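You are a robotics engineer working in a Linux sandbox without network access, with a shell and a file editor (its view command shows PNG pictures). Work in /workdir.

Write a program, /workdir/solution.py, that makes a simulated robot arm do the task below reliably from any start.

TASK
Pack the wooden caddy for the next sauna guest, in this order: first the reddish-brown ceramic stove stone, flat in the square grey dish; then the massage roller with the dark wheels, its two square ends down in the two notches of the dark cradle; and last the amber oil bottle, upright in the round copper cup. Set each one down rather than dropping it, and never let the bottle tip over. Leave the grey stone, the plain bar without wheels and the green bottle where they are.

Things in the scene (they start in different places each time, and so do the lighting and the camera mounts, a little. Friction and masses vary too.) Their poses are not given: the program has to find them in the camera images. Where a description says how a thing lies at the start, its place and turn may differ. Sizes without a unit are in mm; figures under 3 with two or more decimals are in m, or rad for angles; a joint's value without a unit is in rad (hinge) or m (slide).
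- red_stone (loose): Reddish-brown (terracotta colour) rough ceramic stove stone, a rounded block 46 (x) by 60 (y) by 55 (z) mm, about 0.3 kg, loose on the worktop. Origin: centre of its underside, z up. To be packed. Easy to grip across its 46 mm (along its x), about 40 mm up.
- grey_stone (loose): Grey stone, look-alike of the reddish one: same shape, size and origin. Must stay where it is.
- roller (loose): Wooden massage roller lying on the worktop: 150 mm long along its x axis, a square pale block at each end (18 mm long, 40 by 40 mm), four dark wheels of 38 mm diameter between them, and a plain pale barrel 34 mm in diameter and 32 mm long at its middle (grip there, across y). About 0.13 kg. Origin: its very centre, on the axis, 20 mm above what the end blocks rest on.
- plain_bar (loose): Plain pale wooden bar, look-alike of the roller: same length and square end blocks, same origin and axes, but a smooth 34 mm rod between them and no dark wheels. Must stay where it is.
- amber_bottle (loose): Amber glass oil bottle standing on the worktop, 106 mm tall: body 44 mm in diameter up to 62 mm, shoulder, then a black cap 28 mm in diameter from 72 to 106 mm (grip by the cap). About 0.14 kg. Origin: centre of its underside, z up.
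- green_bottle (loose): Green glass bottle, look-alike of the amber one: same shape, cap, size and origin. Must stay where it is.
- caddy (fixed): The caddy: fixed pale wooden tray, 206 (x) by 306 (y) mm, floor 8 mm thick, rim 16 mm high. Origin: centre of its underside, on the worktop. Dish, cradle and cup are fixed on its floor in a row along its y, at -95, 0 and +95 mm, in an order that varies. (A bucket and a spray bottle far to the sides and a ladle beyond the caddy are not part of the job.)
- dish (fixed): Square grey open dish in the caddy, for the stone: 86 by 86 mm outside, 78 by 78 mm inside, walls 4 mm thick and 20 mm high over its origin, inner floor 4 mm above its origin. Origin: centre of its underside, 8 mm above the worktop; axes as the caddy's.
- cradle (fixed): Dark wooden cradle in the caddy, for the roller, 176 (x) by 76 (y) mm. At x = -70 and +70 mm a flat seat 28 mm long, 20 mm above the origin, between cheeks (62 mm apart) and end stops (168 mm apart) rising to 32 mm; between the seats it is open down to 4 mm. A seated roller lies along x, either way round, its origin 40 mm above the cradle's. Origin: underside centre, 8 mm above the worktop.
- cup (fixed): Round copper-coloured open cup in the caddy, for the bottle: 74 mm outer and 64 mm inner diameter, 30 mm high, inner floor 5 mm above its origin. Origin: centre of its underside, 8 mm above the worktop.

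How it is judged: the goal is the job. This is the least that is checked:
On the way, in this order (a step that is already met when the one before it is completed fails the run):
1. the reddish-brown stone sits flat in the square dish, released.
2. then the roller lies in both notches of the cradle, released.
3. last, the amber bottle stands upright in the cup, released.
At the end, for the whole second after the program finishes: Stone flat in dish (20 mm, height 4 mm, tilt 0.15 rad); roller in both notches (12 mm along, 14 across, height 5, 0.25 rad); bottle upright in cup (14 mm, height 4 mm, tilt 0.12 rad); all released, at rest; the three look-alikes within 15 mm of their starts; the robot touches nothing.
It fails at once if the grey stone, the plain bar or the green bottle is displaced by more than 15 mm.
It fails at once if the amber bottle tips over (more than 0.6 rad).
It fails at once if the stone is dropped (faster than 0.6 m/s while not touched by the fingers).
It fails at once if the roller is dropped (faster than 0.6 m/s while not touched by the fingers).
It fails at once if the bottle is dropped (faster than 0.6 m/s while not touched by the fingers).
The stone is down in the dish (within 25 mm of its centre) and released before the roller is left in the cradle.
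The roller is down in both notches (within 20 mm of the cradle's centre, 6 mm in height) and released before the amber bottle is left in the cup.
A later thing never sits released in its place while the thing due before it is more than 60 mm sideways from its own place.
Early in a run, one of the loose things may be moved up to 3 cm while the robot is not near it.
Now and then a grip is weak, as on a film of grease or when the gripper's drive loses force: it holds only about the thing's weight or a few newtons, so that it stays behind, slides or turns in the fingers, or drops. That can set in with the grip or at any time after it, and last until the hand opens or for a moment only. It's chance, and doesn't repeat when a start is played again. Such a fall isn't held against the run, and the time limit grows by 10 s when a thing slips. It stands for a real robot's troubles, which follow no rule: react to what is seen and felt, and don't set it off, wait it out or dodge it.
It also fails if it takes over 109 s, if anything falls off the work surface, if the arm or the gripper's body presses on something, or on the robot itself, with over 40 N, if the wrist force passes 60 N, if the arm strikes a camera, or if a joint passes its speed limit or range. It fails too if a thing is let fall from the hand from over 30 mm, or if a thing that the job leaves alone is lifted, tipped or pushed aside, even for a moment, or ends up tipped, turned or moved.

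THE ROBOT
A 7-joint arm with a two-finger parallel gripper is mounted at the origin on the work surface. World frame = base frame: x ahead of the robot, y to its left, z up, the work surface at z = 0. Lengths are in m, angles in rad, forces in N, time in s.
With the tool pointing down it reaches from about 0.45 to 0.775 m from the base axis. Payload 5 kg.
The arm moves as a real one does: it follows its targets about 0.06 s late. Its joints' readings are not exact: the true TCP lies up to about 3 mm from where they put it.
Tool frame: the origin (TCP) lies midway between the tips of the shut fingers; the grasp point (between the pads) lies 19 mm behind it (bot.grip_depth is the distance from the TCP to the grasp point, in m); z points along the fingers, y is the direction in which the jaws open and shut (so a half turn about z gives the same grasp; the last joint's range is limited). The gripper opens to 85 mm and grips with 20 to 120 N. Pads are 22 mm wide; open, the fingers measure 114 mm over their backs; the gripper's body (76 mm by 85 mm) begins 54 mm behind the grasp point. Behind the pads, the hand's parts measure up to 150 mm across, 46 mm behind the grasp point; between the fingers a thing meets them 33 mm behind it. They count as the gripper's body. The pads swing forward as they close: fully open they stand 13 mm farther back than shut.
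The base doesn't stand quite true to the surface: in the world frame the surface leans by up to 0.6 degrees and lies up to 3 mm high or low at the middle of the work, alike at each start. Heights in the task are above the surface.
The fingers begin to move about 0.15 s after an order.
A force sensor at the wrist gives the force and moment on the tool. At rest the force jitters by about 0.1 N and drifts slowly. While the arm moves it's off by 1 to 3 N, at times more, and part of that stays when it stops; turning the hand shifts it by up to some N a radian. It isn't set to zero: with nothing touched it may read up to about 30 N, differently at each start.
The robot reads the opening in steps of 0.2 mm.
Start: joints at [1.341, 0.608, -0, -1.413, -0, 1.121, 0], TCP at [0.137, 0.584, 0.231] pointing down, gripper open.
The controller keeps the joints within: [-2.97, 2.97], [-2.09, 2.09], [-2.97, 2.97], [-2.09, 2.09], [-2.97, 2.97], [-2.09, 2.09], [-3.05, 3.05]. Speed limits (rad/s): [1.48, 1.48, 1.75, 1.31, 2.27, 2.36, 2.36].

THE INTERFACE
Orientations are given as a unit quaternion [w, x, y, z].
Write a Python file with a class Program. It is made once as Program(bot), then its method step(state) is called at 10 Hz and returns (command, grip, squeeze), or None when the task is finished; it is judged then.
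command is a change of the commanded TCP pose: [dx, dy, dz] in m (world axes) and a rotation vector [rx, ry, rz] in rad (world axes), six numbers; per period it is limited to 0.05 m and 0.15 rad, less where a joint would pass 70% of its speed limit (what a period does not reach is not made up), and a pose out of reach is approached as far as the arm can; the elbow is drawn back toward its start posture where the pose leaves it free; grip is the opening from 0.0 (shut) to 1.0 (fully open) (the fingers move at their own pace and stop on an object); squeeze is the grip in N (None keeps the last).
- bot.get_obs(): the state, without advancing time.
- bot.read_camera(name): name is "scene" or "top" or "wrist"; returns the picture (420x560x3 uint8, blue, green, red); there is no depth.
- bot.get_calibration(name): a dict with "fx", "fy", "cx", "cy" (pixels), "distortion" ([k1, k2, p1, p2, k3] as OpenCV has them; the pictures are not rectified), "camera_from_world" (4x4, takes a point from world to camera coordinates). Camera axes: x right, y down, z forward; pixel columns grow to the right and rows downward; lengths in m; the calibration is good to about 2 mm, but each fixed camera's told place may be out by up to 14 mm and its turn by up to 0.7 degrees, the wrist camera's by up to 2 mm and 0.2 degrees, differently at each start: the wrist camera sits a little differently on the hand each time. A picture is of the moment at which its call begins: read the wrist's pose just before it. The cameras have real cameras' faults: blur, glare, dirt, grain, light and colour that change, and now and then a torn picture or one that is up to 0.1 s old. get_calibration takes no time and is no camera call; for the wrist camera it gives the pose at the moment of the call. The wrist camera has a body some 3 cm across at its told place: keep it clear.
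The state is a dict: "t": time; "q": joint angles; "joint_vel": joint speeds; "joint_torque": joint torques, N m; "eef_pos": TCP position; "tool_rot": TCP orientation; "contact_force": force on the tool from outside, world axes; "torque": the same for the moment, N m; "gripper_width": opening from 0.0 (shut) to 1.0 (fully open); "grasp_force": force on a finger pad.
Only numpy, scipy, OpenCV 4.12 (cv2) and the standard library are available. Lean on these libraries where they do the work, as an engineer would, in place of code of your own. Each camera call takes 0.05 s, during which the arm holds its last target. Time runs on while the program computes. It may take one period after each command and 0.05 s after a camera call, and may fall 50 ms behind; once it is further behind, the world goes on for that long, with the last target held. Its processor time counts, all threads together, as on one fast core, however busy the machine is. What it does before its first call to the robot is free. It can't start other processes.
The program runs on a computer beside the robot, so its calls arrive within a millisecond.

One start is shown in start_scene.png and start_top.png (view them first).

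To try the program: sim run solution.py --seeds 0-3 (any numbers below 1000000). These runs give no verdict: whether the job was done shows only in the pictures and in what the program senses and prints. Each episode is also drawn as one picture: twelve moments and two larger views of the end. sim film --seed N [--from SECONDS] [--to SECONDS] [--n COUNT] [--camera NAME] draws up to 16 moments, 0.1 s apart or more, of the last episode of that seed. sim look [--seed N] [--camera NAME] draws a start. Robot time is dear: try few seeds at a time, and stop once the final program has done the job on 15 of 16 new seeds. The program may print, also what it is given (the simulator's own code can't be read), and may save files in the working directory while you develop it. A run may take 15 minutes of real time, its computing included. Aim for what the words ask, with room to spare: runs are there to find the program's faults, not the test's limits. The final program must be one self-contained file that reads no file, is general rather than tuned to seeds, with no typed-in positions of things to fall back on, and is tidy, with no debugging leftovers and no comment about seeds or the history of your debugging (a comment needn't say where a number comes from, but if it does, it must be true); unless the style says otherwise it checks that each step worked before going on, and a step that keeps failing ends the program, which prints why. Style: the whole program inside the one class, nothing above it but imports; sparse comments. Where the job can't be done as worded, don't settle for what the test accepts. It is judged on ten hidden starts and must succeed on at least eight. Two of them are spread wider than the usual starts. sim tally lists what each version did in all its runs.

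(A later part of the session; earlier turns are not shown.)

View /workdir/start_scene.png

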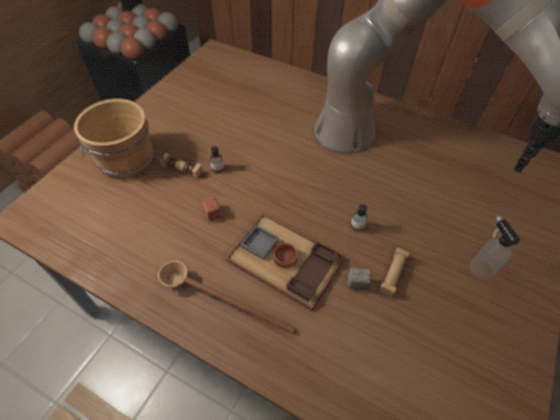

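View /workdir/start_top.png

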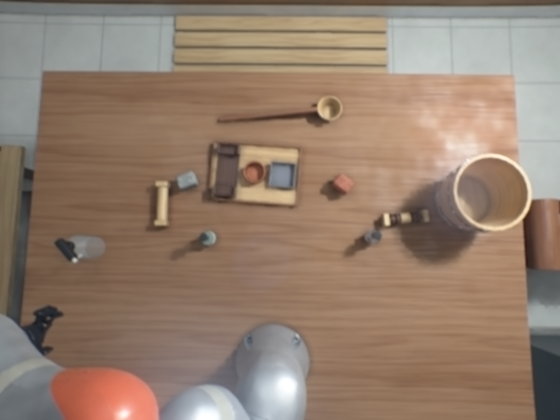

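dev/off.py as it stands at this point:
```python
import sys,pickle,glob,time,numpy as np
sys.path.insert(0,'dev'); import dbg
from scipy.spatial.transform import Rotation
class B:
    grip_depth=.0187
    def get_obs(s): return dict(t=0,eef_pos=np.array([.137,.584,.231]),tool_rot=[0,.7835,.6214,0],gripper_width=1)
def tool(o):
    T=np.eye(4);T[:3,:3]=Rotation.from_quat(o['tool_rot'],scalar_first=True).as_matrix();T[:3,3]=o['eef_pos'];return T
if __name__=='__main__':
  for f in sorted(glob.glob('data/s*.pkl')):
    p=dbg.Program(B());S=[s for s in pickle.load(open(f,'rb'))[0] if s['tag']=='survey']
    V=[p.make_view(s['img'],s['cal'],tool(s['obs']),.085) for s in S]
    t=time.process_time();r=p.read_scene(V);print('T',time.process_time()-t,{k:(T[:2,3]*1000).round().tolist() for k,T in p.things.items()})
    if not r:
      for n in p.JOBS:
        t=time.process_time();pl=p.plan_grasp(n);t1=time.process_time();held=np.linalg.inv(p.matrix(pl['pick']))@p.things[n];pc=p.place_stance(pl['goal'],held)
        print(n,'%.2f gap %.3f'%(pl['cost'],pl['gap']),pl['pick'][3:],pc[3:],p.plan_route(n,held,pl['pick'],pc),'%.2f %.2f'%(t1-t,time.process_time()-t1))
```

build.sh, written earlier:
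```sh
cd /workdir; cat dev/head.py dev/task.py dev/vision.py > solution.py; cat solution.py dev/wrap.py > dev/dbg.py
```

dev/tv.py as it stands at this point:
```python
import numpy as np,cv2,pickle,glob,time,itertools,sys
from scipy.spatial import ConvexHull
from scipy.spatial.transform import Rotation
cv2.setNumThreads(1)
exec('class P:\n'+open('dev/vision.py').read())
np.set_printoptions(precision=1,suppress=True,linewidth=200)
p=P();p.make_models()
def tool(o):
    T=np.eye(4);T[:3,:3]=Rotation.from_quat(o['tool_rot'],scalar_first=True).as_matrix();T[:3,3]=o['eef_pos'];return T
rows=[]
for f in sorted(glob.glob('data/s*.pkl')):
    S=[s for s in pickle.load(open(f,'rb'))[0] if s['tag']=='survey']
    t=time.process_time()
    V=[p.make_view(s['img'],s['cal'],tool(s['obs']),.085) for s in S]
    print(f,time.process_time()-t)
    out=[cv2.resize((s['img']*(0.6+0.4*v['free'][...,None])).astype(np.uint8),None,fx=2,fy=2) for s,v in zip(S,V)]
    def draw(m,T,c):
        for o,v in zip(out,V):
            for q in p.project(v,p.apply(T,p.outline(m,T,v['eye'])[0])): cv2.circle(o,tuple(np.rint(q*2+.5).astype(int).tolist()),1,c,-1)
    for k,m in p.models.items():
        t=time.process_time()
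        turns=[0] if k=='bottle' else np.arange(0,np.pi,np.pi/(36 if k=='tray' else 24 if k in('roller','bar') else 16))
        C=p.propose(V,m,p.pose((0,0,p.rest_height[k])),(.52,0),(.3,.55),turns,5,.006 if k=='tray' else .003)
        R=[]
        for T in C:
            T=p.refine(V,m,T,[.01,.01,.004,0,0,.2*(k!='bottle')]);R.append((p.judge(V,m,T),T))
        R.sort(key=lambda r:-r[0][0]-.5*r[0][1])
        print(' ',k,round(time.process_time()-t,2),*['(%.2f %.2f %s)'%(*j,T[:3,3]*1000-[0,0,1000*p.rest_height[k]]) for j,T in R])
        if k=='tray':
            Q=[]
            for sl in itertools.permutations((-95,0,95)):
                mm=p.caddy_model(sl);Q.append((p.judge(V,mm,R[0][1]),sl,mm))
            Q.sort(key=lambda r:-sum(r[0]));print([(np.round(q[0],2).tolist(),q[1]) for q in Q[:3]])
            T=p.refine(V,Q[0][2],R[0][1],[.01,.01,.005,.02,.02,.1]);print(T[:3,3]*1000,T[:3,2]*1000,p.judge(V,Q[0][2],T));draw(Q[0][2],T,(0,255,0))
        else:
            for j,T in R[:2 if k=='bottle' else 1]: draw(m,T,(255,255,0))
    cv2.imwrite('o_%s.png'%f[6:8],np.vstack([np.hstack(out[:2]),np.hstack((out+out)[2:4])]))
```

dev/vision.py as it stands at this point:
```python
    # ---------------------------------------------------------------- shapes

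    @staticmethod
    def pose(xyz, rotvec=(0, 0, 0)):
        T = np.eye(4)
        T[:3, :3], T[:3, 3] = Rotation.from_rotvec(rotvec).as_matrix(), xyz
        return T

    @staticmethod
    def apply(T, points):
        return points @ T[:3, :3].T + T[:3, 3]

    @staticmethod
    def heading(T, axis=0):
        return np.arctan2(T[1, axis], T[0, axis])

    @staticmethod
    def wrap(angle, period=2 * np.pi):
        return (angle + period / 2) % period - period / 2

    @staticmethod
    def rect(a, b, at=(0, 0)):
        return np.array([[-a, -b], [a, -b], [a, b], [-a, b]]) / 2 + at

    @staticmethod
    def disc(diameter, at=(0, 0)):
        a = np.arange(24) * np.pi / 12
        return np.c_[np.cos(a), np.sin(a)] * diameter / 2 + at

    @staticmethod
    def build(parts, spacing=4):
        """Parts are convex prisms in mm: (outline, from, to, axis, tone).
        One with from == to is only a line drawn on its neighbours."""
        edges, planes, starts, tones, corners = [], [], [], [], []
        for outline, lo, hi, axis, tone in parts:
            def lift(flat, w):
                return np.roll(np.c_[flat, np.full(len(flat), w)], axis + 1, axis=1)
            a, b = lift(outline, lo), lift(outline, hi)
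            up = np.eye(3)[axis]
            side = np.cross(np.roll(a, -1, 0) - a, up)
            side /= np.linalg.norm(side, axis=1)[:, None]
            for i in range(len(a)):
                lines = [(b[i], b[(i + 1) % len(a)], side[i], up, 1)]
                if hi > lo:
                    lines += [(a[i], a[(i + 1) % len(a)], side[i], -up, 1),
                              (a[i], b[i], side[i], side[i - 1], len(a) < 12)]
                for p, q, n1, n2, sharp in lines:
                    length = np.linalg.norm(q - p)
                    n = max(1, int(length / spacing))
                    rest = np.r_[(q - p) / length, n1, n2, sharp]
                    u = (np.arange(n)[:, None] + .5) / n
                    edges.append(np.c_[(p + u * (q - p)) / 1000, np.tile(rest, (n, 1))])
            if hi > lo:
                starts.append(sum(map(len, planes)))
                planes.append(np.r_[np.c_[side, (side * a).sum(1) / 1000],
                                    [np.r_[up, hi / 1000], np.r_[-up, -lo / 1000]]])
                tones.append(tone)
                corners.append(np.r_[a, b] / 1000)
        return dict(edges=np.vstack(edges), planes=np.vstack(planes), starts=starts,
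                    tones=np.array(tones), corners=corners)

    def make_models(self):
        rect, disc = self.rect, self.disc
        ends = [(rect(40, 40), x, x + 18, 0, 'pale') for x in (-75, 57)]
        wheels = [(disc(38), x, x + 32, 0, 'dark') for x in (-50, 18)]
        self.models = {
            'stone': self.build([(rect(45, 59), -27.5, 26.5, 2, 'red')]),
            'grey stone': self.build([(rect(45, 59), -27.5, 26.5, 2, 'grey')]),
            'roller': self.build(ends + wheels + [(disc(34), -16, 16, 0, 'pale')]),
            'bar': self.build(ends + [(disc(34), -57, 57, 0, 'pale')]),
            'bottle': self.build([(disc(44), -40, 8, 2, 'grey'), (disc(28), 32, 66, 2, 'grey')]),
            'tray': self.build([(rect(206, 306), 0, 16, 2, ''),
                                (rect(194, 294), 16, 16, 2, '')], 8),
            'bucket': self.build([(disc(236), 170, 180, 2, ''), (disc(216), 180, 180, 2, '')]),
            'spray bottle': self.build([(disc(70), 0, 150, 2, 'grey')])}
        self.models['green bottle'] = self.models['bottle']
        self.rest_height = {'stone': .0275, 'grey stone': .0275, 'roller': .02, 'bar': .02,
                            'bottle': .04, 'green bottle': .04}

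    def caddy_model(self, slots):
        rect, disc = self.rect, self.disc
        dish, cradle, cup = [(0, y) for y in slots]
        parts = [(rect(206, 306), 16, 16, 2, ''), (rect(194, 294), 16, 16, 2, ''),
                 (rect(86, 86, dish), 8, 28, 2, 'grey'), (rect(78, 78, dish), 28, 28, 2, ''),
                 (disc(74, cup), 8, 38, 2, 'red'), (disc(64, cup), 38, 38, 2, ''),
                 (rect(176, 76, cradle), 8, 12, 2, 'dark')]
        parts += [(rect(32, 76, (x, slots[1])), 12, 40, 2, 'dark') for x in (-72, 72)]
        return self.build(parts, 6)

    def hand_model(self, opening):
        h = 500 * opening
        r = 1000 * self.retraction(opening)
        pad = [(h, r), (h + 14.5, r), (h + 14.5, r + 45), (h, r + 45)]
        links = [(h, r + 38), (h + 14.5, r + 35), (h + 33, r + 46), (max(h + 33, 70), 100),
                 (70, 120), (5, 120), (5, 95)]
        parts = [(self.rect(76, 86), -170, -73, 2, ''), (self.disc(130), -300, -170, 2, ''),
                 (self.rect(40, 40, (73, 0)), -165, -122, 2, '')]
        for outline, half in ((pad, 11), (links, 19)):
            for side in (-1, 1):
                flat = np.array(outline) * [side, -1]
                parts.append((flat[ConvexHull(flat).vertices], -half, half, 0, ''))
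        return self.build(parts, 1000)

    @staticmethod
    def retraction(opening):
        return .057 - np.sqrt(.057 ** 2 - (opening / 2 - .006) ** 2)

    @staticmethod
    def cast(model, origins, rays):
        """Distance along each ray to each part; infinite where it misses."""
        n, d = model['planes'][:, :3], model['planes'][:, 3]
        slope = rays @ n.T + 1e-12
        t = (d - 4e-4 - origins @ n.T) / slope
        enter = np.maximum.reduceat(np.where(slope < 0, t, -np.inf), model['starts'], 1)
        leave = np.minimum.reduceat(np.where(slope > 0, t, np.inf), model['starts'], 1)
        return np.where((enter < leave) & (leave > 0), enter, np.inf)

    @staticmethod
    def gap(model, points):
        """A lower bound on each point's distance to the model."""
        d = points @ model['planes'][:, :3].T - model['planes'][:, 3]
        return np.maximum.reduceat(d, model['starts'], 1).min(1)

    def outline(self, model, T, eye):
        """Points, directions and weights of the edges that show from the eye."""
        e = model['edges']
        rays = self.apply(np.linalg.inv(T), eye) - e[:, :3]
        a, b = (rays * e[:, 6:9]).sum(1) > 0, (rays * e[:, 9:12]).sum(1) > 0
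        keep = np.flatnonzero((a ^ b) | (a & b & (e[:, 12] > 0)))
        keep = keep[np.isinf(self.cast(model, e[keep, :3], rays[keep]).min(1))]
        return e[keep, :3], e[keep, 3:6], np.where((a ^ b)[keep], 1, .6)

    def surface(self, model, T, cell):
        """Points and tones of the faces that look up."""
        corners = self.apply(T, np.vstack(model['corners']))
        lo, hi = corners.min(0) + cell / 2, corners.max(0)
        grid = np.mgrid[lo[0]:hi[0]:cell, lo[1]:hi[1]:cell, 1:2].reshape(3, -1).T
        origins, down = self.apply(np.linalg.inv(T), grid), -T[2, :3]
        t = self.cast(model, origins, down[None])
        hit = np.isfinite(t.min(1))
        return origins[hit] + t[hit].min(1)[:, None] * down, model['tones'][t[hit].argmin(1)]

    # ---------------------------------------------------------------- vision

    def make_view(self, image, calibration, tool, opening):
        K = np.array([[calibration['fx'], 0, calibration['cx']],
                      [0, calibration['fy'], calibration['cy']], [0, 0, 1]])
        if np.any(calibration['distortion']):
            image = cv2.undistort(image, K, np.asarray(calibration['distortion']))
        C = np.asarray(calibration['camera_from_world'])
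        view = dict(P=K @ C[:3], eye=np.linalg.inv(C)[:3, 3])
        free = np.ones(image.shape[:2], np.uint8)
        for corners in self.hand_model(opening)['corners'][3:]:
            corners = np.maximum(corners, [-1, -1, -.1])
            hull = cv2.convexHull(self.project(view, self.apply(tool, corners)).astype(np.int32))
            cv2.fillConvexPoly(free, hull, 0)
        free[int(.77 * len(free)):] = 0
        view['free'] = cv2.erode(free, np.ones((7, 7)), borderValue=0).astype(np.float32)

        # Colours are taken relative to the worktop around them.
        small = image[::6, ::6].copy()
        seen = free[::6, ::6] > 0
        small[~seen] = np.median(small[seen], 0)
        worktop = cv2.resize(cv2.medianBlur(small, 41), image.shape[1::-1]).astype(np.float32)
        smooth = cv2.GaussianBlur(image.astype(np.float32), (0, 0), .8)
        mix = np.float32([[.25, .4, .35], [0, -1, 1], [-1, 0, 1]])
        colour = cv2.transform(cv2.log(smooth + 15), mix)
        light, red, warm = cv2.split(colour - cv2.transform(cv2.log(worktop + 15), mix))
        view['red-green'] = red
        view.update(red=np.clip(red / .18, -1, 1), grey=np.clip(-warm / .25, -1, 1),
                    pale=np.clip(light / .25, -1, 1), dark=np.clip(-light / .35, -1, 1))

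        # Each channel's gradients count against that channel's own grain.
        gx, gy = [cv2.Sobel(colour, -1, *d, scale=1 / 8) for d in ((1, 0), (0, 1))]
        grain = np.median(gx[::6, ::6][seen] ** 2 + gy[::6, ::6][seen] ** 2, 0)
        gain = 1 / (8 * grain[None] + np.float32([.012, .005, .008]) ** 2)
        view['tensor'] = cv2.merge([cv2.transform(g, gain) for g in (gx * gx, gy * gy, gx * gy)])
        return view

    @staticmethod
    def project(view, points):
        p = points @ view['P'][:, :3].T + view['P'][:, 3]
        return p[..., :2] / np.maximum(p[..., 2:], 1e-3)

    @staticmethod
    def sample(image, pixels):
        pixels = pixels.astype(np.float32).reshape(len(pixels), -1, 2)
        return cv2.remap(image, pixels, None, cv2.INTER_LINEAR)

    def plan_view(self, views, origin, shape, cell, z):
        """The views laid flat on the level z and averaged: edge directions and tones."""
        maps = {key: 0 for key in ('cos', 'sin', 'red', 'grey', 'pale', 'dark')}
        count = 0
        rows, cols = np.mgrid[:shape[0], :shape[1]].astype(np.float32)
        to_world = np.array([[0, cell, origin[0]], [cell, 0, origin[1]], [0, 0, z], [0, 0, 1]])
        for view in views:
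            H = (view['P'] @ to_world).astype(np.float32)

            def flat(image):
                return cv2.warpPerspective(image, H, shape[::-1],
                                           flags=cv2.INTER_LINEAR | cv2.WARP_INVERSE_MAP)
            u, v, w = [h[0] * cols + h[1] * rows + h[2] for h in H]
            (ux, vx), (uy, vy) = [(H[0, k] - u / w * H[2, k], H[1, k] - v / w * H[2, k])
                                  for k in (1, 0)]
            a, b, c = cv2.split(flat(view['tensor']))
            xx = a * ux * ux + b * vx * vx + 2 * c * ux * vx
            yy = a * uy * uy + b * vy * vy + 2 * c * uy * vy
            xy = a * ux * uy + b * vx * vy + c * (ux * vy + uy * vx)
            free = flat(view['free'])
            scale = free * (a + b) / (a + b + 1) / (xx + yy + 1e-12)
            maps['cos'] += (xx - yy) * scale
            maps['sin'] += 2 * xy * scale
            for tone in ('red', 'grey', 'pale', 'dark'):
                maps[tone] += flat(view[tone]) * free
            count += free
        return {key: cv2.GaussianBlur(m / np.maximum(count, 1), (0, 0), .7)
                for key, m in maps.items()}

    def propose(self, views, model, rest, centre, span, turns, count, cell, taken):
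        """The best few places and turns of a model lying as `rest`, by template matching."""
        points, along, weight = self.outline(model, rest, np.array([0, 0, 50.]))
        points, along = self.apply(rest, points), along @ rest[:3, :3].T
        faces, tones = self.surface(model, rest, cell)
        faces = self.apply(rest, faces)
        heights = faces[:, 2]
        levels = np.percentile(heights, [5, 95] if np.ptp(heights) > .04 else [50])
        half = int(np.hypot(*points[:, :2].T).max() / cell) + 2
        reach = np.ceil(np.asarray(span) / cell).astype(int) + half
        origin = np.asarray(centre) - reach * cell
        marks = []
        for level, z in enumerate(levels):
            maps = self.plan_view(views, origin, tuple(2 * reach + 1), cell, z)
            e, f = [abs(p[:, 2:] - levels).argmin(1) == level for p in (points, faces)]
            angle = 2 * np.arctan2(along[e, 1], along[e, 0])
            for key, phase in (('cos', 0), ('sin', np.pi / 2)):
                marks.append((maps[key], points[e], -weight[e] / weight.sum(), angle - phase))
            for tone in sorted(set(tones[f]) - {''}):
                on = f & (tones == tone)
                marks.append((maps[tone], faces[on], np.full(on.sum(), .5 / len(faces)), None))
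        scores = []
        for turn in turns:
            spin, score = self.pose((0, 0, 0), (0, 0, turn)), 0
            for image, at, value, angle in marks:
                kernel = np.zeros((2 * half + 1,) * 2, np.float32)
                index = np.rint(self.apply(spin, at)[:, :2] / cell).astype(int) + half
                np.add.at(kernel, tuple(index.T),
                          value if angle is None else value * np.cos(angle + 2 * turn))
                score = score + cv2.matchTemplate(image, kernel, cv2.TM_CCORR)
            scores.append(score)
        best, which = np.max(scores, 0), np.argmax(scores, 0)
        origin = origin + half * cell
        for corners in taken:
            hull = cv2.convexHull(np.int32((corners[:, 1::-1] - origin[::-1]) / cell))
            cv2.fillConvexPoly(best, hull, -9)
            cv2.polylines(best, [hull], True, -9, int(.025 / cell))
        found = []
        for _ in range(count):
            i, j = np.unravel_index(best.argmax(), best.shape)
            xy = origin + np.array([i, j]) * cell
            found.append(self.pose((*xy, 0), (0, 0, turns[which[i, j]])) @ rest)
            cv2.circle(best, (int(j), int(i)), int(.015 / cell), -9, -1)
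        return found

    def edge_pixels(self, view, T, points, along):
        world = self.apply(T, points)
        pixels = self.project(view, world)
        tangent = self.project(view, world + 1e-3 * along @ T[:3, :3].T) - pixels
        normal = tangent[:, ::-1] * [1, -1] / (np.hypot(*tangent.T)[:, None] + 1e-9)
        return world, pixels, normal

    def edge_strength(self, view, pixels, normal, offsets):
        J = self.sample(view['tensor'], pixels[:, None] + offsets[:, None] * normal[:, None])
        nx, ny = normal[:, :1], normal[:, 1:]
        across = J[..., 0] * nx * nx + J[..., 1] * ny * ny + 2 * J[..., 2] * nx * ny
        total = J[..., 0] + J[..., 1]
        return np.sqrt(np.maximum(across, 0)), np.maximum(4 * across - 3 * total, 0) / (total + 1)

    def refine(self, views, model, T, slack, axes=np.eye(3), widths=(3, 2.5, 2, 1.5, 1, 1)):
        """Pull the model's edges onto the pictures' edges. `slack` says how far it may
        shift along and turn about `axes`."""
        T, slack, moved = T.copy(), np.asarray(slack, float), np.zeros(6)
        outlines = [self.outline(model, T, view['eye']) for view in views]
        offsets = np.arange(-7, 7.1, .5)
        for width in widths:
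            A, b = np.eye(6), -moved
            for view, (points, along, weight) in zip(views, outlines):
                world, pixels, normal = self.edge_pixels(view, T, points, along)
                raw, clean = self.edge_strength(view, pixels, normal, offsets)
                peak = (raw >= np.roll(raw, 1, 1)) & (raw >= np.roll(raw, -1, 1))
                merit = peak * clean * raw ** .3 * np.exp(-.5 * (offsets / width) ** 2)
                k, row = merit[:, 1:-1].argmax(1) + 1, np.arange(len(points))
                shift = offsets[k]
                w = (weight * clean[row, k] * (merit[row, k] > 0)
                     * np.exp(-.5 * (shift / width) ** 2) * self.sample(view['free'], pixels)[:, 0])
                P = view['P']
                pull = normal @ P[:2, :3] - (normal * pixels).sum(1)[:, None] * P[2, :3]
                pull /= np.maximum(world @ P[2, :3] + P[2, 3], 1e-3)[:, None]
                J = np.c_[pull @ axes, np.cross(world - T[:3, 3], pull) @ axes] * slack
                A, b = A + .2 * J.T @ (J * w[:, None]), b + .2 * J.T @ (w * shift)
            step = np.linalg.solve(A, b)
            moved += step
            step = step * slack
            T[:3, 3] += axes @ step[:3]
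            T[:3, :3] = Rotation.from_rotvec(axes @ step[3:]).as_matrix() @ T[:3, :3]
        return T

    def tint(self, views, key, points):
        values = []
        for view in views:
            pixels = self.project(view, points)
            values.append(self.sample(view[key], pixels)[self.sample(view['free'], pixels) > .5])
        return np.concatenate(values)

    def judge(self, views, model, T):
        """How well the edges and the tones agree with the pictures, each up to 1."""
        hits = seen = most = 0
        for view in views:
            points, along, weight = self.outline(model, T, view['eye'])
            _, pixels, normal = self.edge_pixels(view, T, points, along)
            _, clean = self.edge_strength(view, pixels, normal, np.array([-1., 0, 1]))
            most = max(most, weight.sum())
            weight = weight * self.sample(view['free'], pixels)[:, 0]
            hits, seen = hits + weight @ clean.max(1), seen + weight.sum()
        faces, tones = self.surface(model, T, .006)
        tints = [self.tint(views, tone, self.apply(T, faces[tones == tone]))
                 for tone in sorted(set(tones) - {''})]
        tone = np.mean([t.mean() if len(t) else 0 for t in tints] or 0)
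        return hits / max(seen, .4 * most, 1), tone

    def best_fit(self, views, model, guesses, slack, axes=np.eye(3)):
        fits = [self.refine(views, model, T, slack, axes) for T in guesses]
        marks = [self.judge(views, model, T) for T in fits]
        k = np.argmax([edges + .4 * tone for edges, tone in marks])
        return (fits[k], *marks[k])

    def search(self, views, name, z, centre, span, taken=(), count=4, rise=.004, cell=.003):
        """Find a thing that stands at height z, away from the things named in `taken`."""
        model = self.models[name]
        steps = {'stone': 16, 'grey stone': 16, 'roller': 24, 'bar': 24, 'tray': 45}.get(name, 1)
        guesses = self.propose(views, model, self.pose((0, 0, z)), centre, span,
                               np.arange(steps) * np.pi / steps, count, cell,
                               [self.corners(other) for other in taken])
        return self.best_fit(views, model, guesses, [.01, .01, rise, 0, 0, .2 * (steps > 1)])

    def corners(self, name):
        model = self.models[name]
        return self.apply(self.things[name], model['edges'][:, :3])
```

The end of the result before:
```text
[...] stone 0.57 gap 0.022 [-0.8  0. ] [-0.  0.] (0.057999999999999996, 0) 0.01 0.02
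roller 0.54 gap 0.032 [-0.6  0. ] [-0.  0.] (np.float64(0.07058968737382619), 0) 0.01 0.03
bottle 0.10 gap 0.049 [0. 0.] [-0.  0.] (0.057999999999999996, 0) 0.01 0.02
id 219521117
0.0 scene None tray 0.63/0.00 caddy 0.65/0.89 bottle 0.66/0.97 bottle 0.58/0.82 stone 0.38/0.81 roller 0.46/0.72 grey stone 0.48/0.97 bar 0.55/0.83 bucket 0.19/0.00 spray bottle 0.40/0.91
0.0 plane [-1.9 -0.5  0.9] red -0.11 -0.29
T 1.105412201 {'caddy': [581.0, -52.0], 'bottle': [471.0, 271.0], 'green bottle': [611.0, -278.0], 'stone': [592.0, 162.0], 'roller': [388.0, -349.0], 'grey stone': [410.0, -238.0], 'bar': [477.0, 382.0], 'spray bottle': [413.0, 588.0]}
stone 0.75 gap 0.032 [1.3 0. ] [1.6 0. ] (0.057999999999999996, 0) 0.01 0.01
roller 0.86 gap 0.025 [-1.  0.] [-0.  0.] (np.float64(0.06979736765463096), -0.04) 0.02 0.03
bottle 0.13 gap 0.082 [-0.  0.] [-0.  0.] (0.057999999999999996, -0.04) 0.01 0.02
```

```bash
cd /workdir; python3 - <<'E'
s=open('dev/vision.py').read()
def rep(a,b):
    global s
    assert a in s,a
    s=s.replace(a,b)
rep("np.full(on.sum(), .5 / len(faces))","np.full(on.sum(), 1 / len(faces))")
rep("spin, score = self.pose((0, 0, 0), (0, 0, turn)), 0","spin, edges, tone = self.pose((0, 0, 0), (0, 0, turn)), 0, 0")
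rep("""                score = score + cv2.matchTemplate(image, kernel, cv2.TM_CCORR)
            scores.append(score)
""","""                match = cv2.matchTemplate(image, kernel, cv2.TM_CCORR)
                edges, tone = (edges, tone + match) if angle is None else (edges + match, tone)
            scores.append(np.maximum(edges, 0) * (.6 + tone))
""")
rep("edges + .4 * tone for","edges * (.6 + tone) for")
open('dev/vision.py','w').write(s)
E
sh dev/build.sh; OMP_NUM_THREADS=1 python3 dev/off.py | grep -E "scene"; sim run dev/dbg.py --seeds 1-2
```

```text
0.0 scene None tray 0.87/0.00 caddy 0.85/0.54 bottle 0.82/0.99 bottle 0.80/0.98 stone 0.75/0.92 roller 0.70/0.77 grey stone 0.72/0.98 bar 0.68/0.77 bucket 0.55/0.00 spray bottle 0.54/0.50
0.0 scene None tray 0.81/0.00 caddy 0.81/0.89 bottle 0.81/0.94 bottle 0.79/0.82 stone 0.58/0.76 roller 0.64/0.79 grey stone 0.67/0.98 bar 0.64/0.70 bucket 0.33/0.00 spray bottle 0.15/0.98
0.0 scene None tray 0.80/0.00 caddy 0.81/0.83 bottle 0.83/0.99 bottle 0.70/0.83 stone 0.56/0.87 roller 0.58/0.78 grey stone 0.61/0.99 bar 0.63/0.51 bucket 0.26/0.00 spray bottle 0.46/0.73
0.0 scene None tray 0.84/0.00 caddy 0.82/0.86 bottle 0.80/0.95 bottle 0.78/0.95 stone 0.67/0.87 roller 0.62/0.87 grey stone 0.74/0.99 bar 0.66/0.73 bucket 0.39/0.00 spray bottle 0.52/0.84
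0.0 scene None tray 0.76/0.00 caddy 0.81/0.96 bottle 0.82/0.97 bottle 0.70/0.94 stone 0.70/0.75 roller 0.53/0.79 grey stone 0.71/0.97 bar 0.61/0.76 bucket 0.48/0.00 spray bottle 0.54/0.49
0.0 scene None tray 0.63/0.00 caddy 0.65/0.89 bottle 0.66/0.97 bottle 0.58/0.82 stone 0.38/0.81 roller 0.46/0.72 grey stone 0.48/0.97 bar 0.55/0.83 bucket 0.19/0.00 spray bottle 0.43/0.81
seed 1: ran (43.53 s, 1.62 s of it while the program computed)
  peaks (forces smoothed over 0.04 s; joint_speed as a share of its limit): {'wrist_N': 28.1, 'joint_speed': 0.52}
  printed:
    id 219544466
    5.8 scene None tray 0.82/0.00 caddy 0.82/0.86 bottle 0.81/0.98 bottle 0.71/0.90 stone 0.60/0.75 roller 0.58/0.79 grey stone 0.69/0.99 bar 0.63/0.60 bucket 0.38/0.00 spray bottle 0.72/0.82
    5.8 plane [-1.6 -0.9 -0.1] red -0.06 -0.30
    8.5 locate stone views 1 [ 484.1 -255.5   26. ] moved [ -8.9 -17.1   3.4] stone 0.70/0.93 bottle 0.75/0.84 bar 0.69/0.81
    8.5 plan stone cost 0.3 gap 20 w 46 open 70 yaw -0.48 pitch 0.00
    12.1   hand [-4.6 -1.1  9.3] rot [0.  0.1 0. ] e 0.72 w 45.4 F 41
    14.8   hand [-3.9 -1.4  6.5] rot [ 0.  -0.6 -0. ] e 0.79 w 45.4 F 41
    16.7   down True 0.4
    18.7 locate stone views 1 [642.6 160.8  39.3] moved [-1.1  2.  -0.4] stone 0.84/0.86 caddy 0.84/0.61 roller 0.55/0.72
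    18.7   PLACED stone [-0.9  2.5  0. ] 0.01
    20.2 locate roller views 1 [603.1 326.3  20.1] moved [-0.4 -1.1 -0.7] roller 0.54/0.76 bottle 0.83/1.00 stone 0.78/0.98
    20.2 plan roller cost 1.0 gap 25 w 34 open 58 yaw 1.20 pitch 0.00
    23.8   hand [-0.4 -1.4  2.8] rot [ 0.   1.5 -0. ] e 0.52 w 32.6 F 40
    26.4   hand [-0.2 -1.1  2.8] rot [ 0.   1.6 -0. ] e 0.52 w 32.6 F 40
    28.5   down True -0.0
    30.5 locate roller views 1 [662.  -28.9  47.3] moved [-0.2  1.9  0. ] roller 0.67/0.82 caddy 0.75/0.61 stone 0.65/0.74
    30.5   PLACED roller [1.1 1.8 0. ] 0.00
    32.1 locate bottle views 1 [ 383.  -243.3   38.3] moved [-1.6  0.5 -1.7] bottle 0.82/0.92 bar 0.70/0.86
    32.1 plan bottle cost 0.2 gap 1000 w 28 open 52 yaw 0.00 pitch 0.00
    35.2   hand [ 0.4 -1.3 -0.9] rot [-0.   0.2 -0. ] e 0.78 w 26.8 F 39
    37.9   hand [-0.4 -1.   0.7] rot [-0.   0.5 -0. ] e 0.83 w 26.8 F 39
    40.3   down True 0.5
    42.1 locate bottle views 1 [652.9  64.9  52.6] moved [ 0.9  1.1 -0.5] bottle 0.80/0.95 caddy 0.79/0.18 stone 0.74/0.81 roller 0.67/0.81
    42.1   PLACED bottle [ 0.5  0.8 -0. ] -0.10
    Stone, roller and amber bottle are packed.
seed 2: stopped at 30.12 s: the force at the wrist passed 60 N (30.12 s, 1.12 s of it while the program computed)
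  peaks (forces smoothed over 0.04 s; joint_speed as a share of its limit): {'wrist_N': 61.09, 'joint_speed': 0.57}
  printed:
    id 219544635
    5.8 scene None tray 0.87/0.00 caddy 0.85/0.38 bottle 0.78/0.98 bottle 0.77/0.99 stone 0.72/0.83 roller 0.67/0.79 grey stone 0.71/0.95 bar 0.67/0.77 bucket 0.83/0.00 spray bottle 0.35/0.35
    5.8 plane [-2.1 -1.   0.1] red -0.13 -0.23
    8.1 locate stone views 1 [ 346.4 -332.2   24.3] moved [-0.1  0.3  0.8] stone 0.74/0.32
    8.1 plan stone cost 0.9 gap 1000 w 46 open 70 yaw 1.79 pitch 0.00
    14.0   hand [-3.1 -1.   3.9] rot [-0.  -1.4  0. ] e 0.66 w 45.5 F 41
    16.4   hand [-4.5  0.2  7.3] rot [-0. -0. -0.] e 0.84 w 45.5 F 41
    18.4   down True -0.5
    20.3 locate stone views 1 [452.6 -24.4  38. ] moved [ 1.1 -1.8  0.5] stone 0.87/0.41 caddy 0.89/0.37
    20.3   PLACED stone [-0.2  2.3 -0. ] 0.01
    22.0 locate roller views 1 [ 566.6 -334.3   18. ] moved [-0.8  0.2 -0.4] roller 0.65/0.42 grey stone 0.65/0.98
    22.0 plan roller cost 0.8 gap 54 w 34 open 58 yaw 1.08 pitch 0.00
    25.6   hand [-0.7  0.5  0.1] rot [-0.  -1.2 -0. ] e 0.70 w 32.6 F 40
    27.9   hand [-0.6  0.  -1.2] rot [-0.  -0.5 -0. ] e 0.60 w 32.6 F 40
    30.1   down True -0.1
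seed 1 drawn, picture: /workdir/pics/film_9_1.png
seed 2 drawn, picture: /workdir/pics/film_9_2.png
2 run
```

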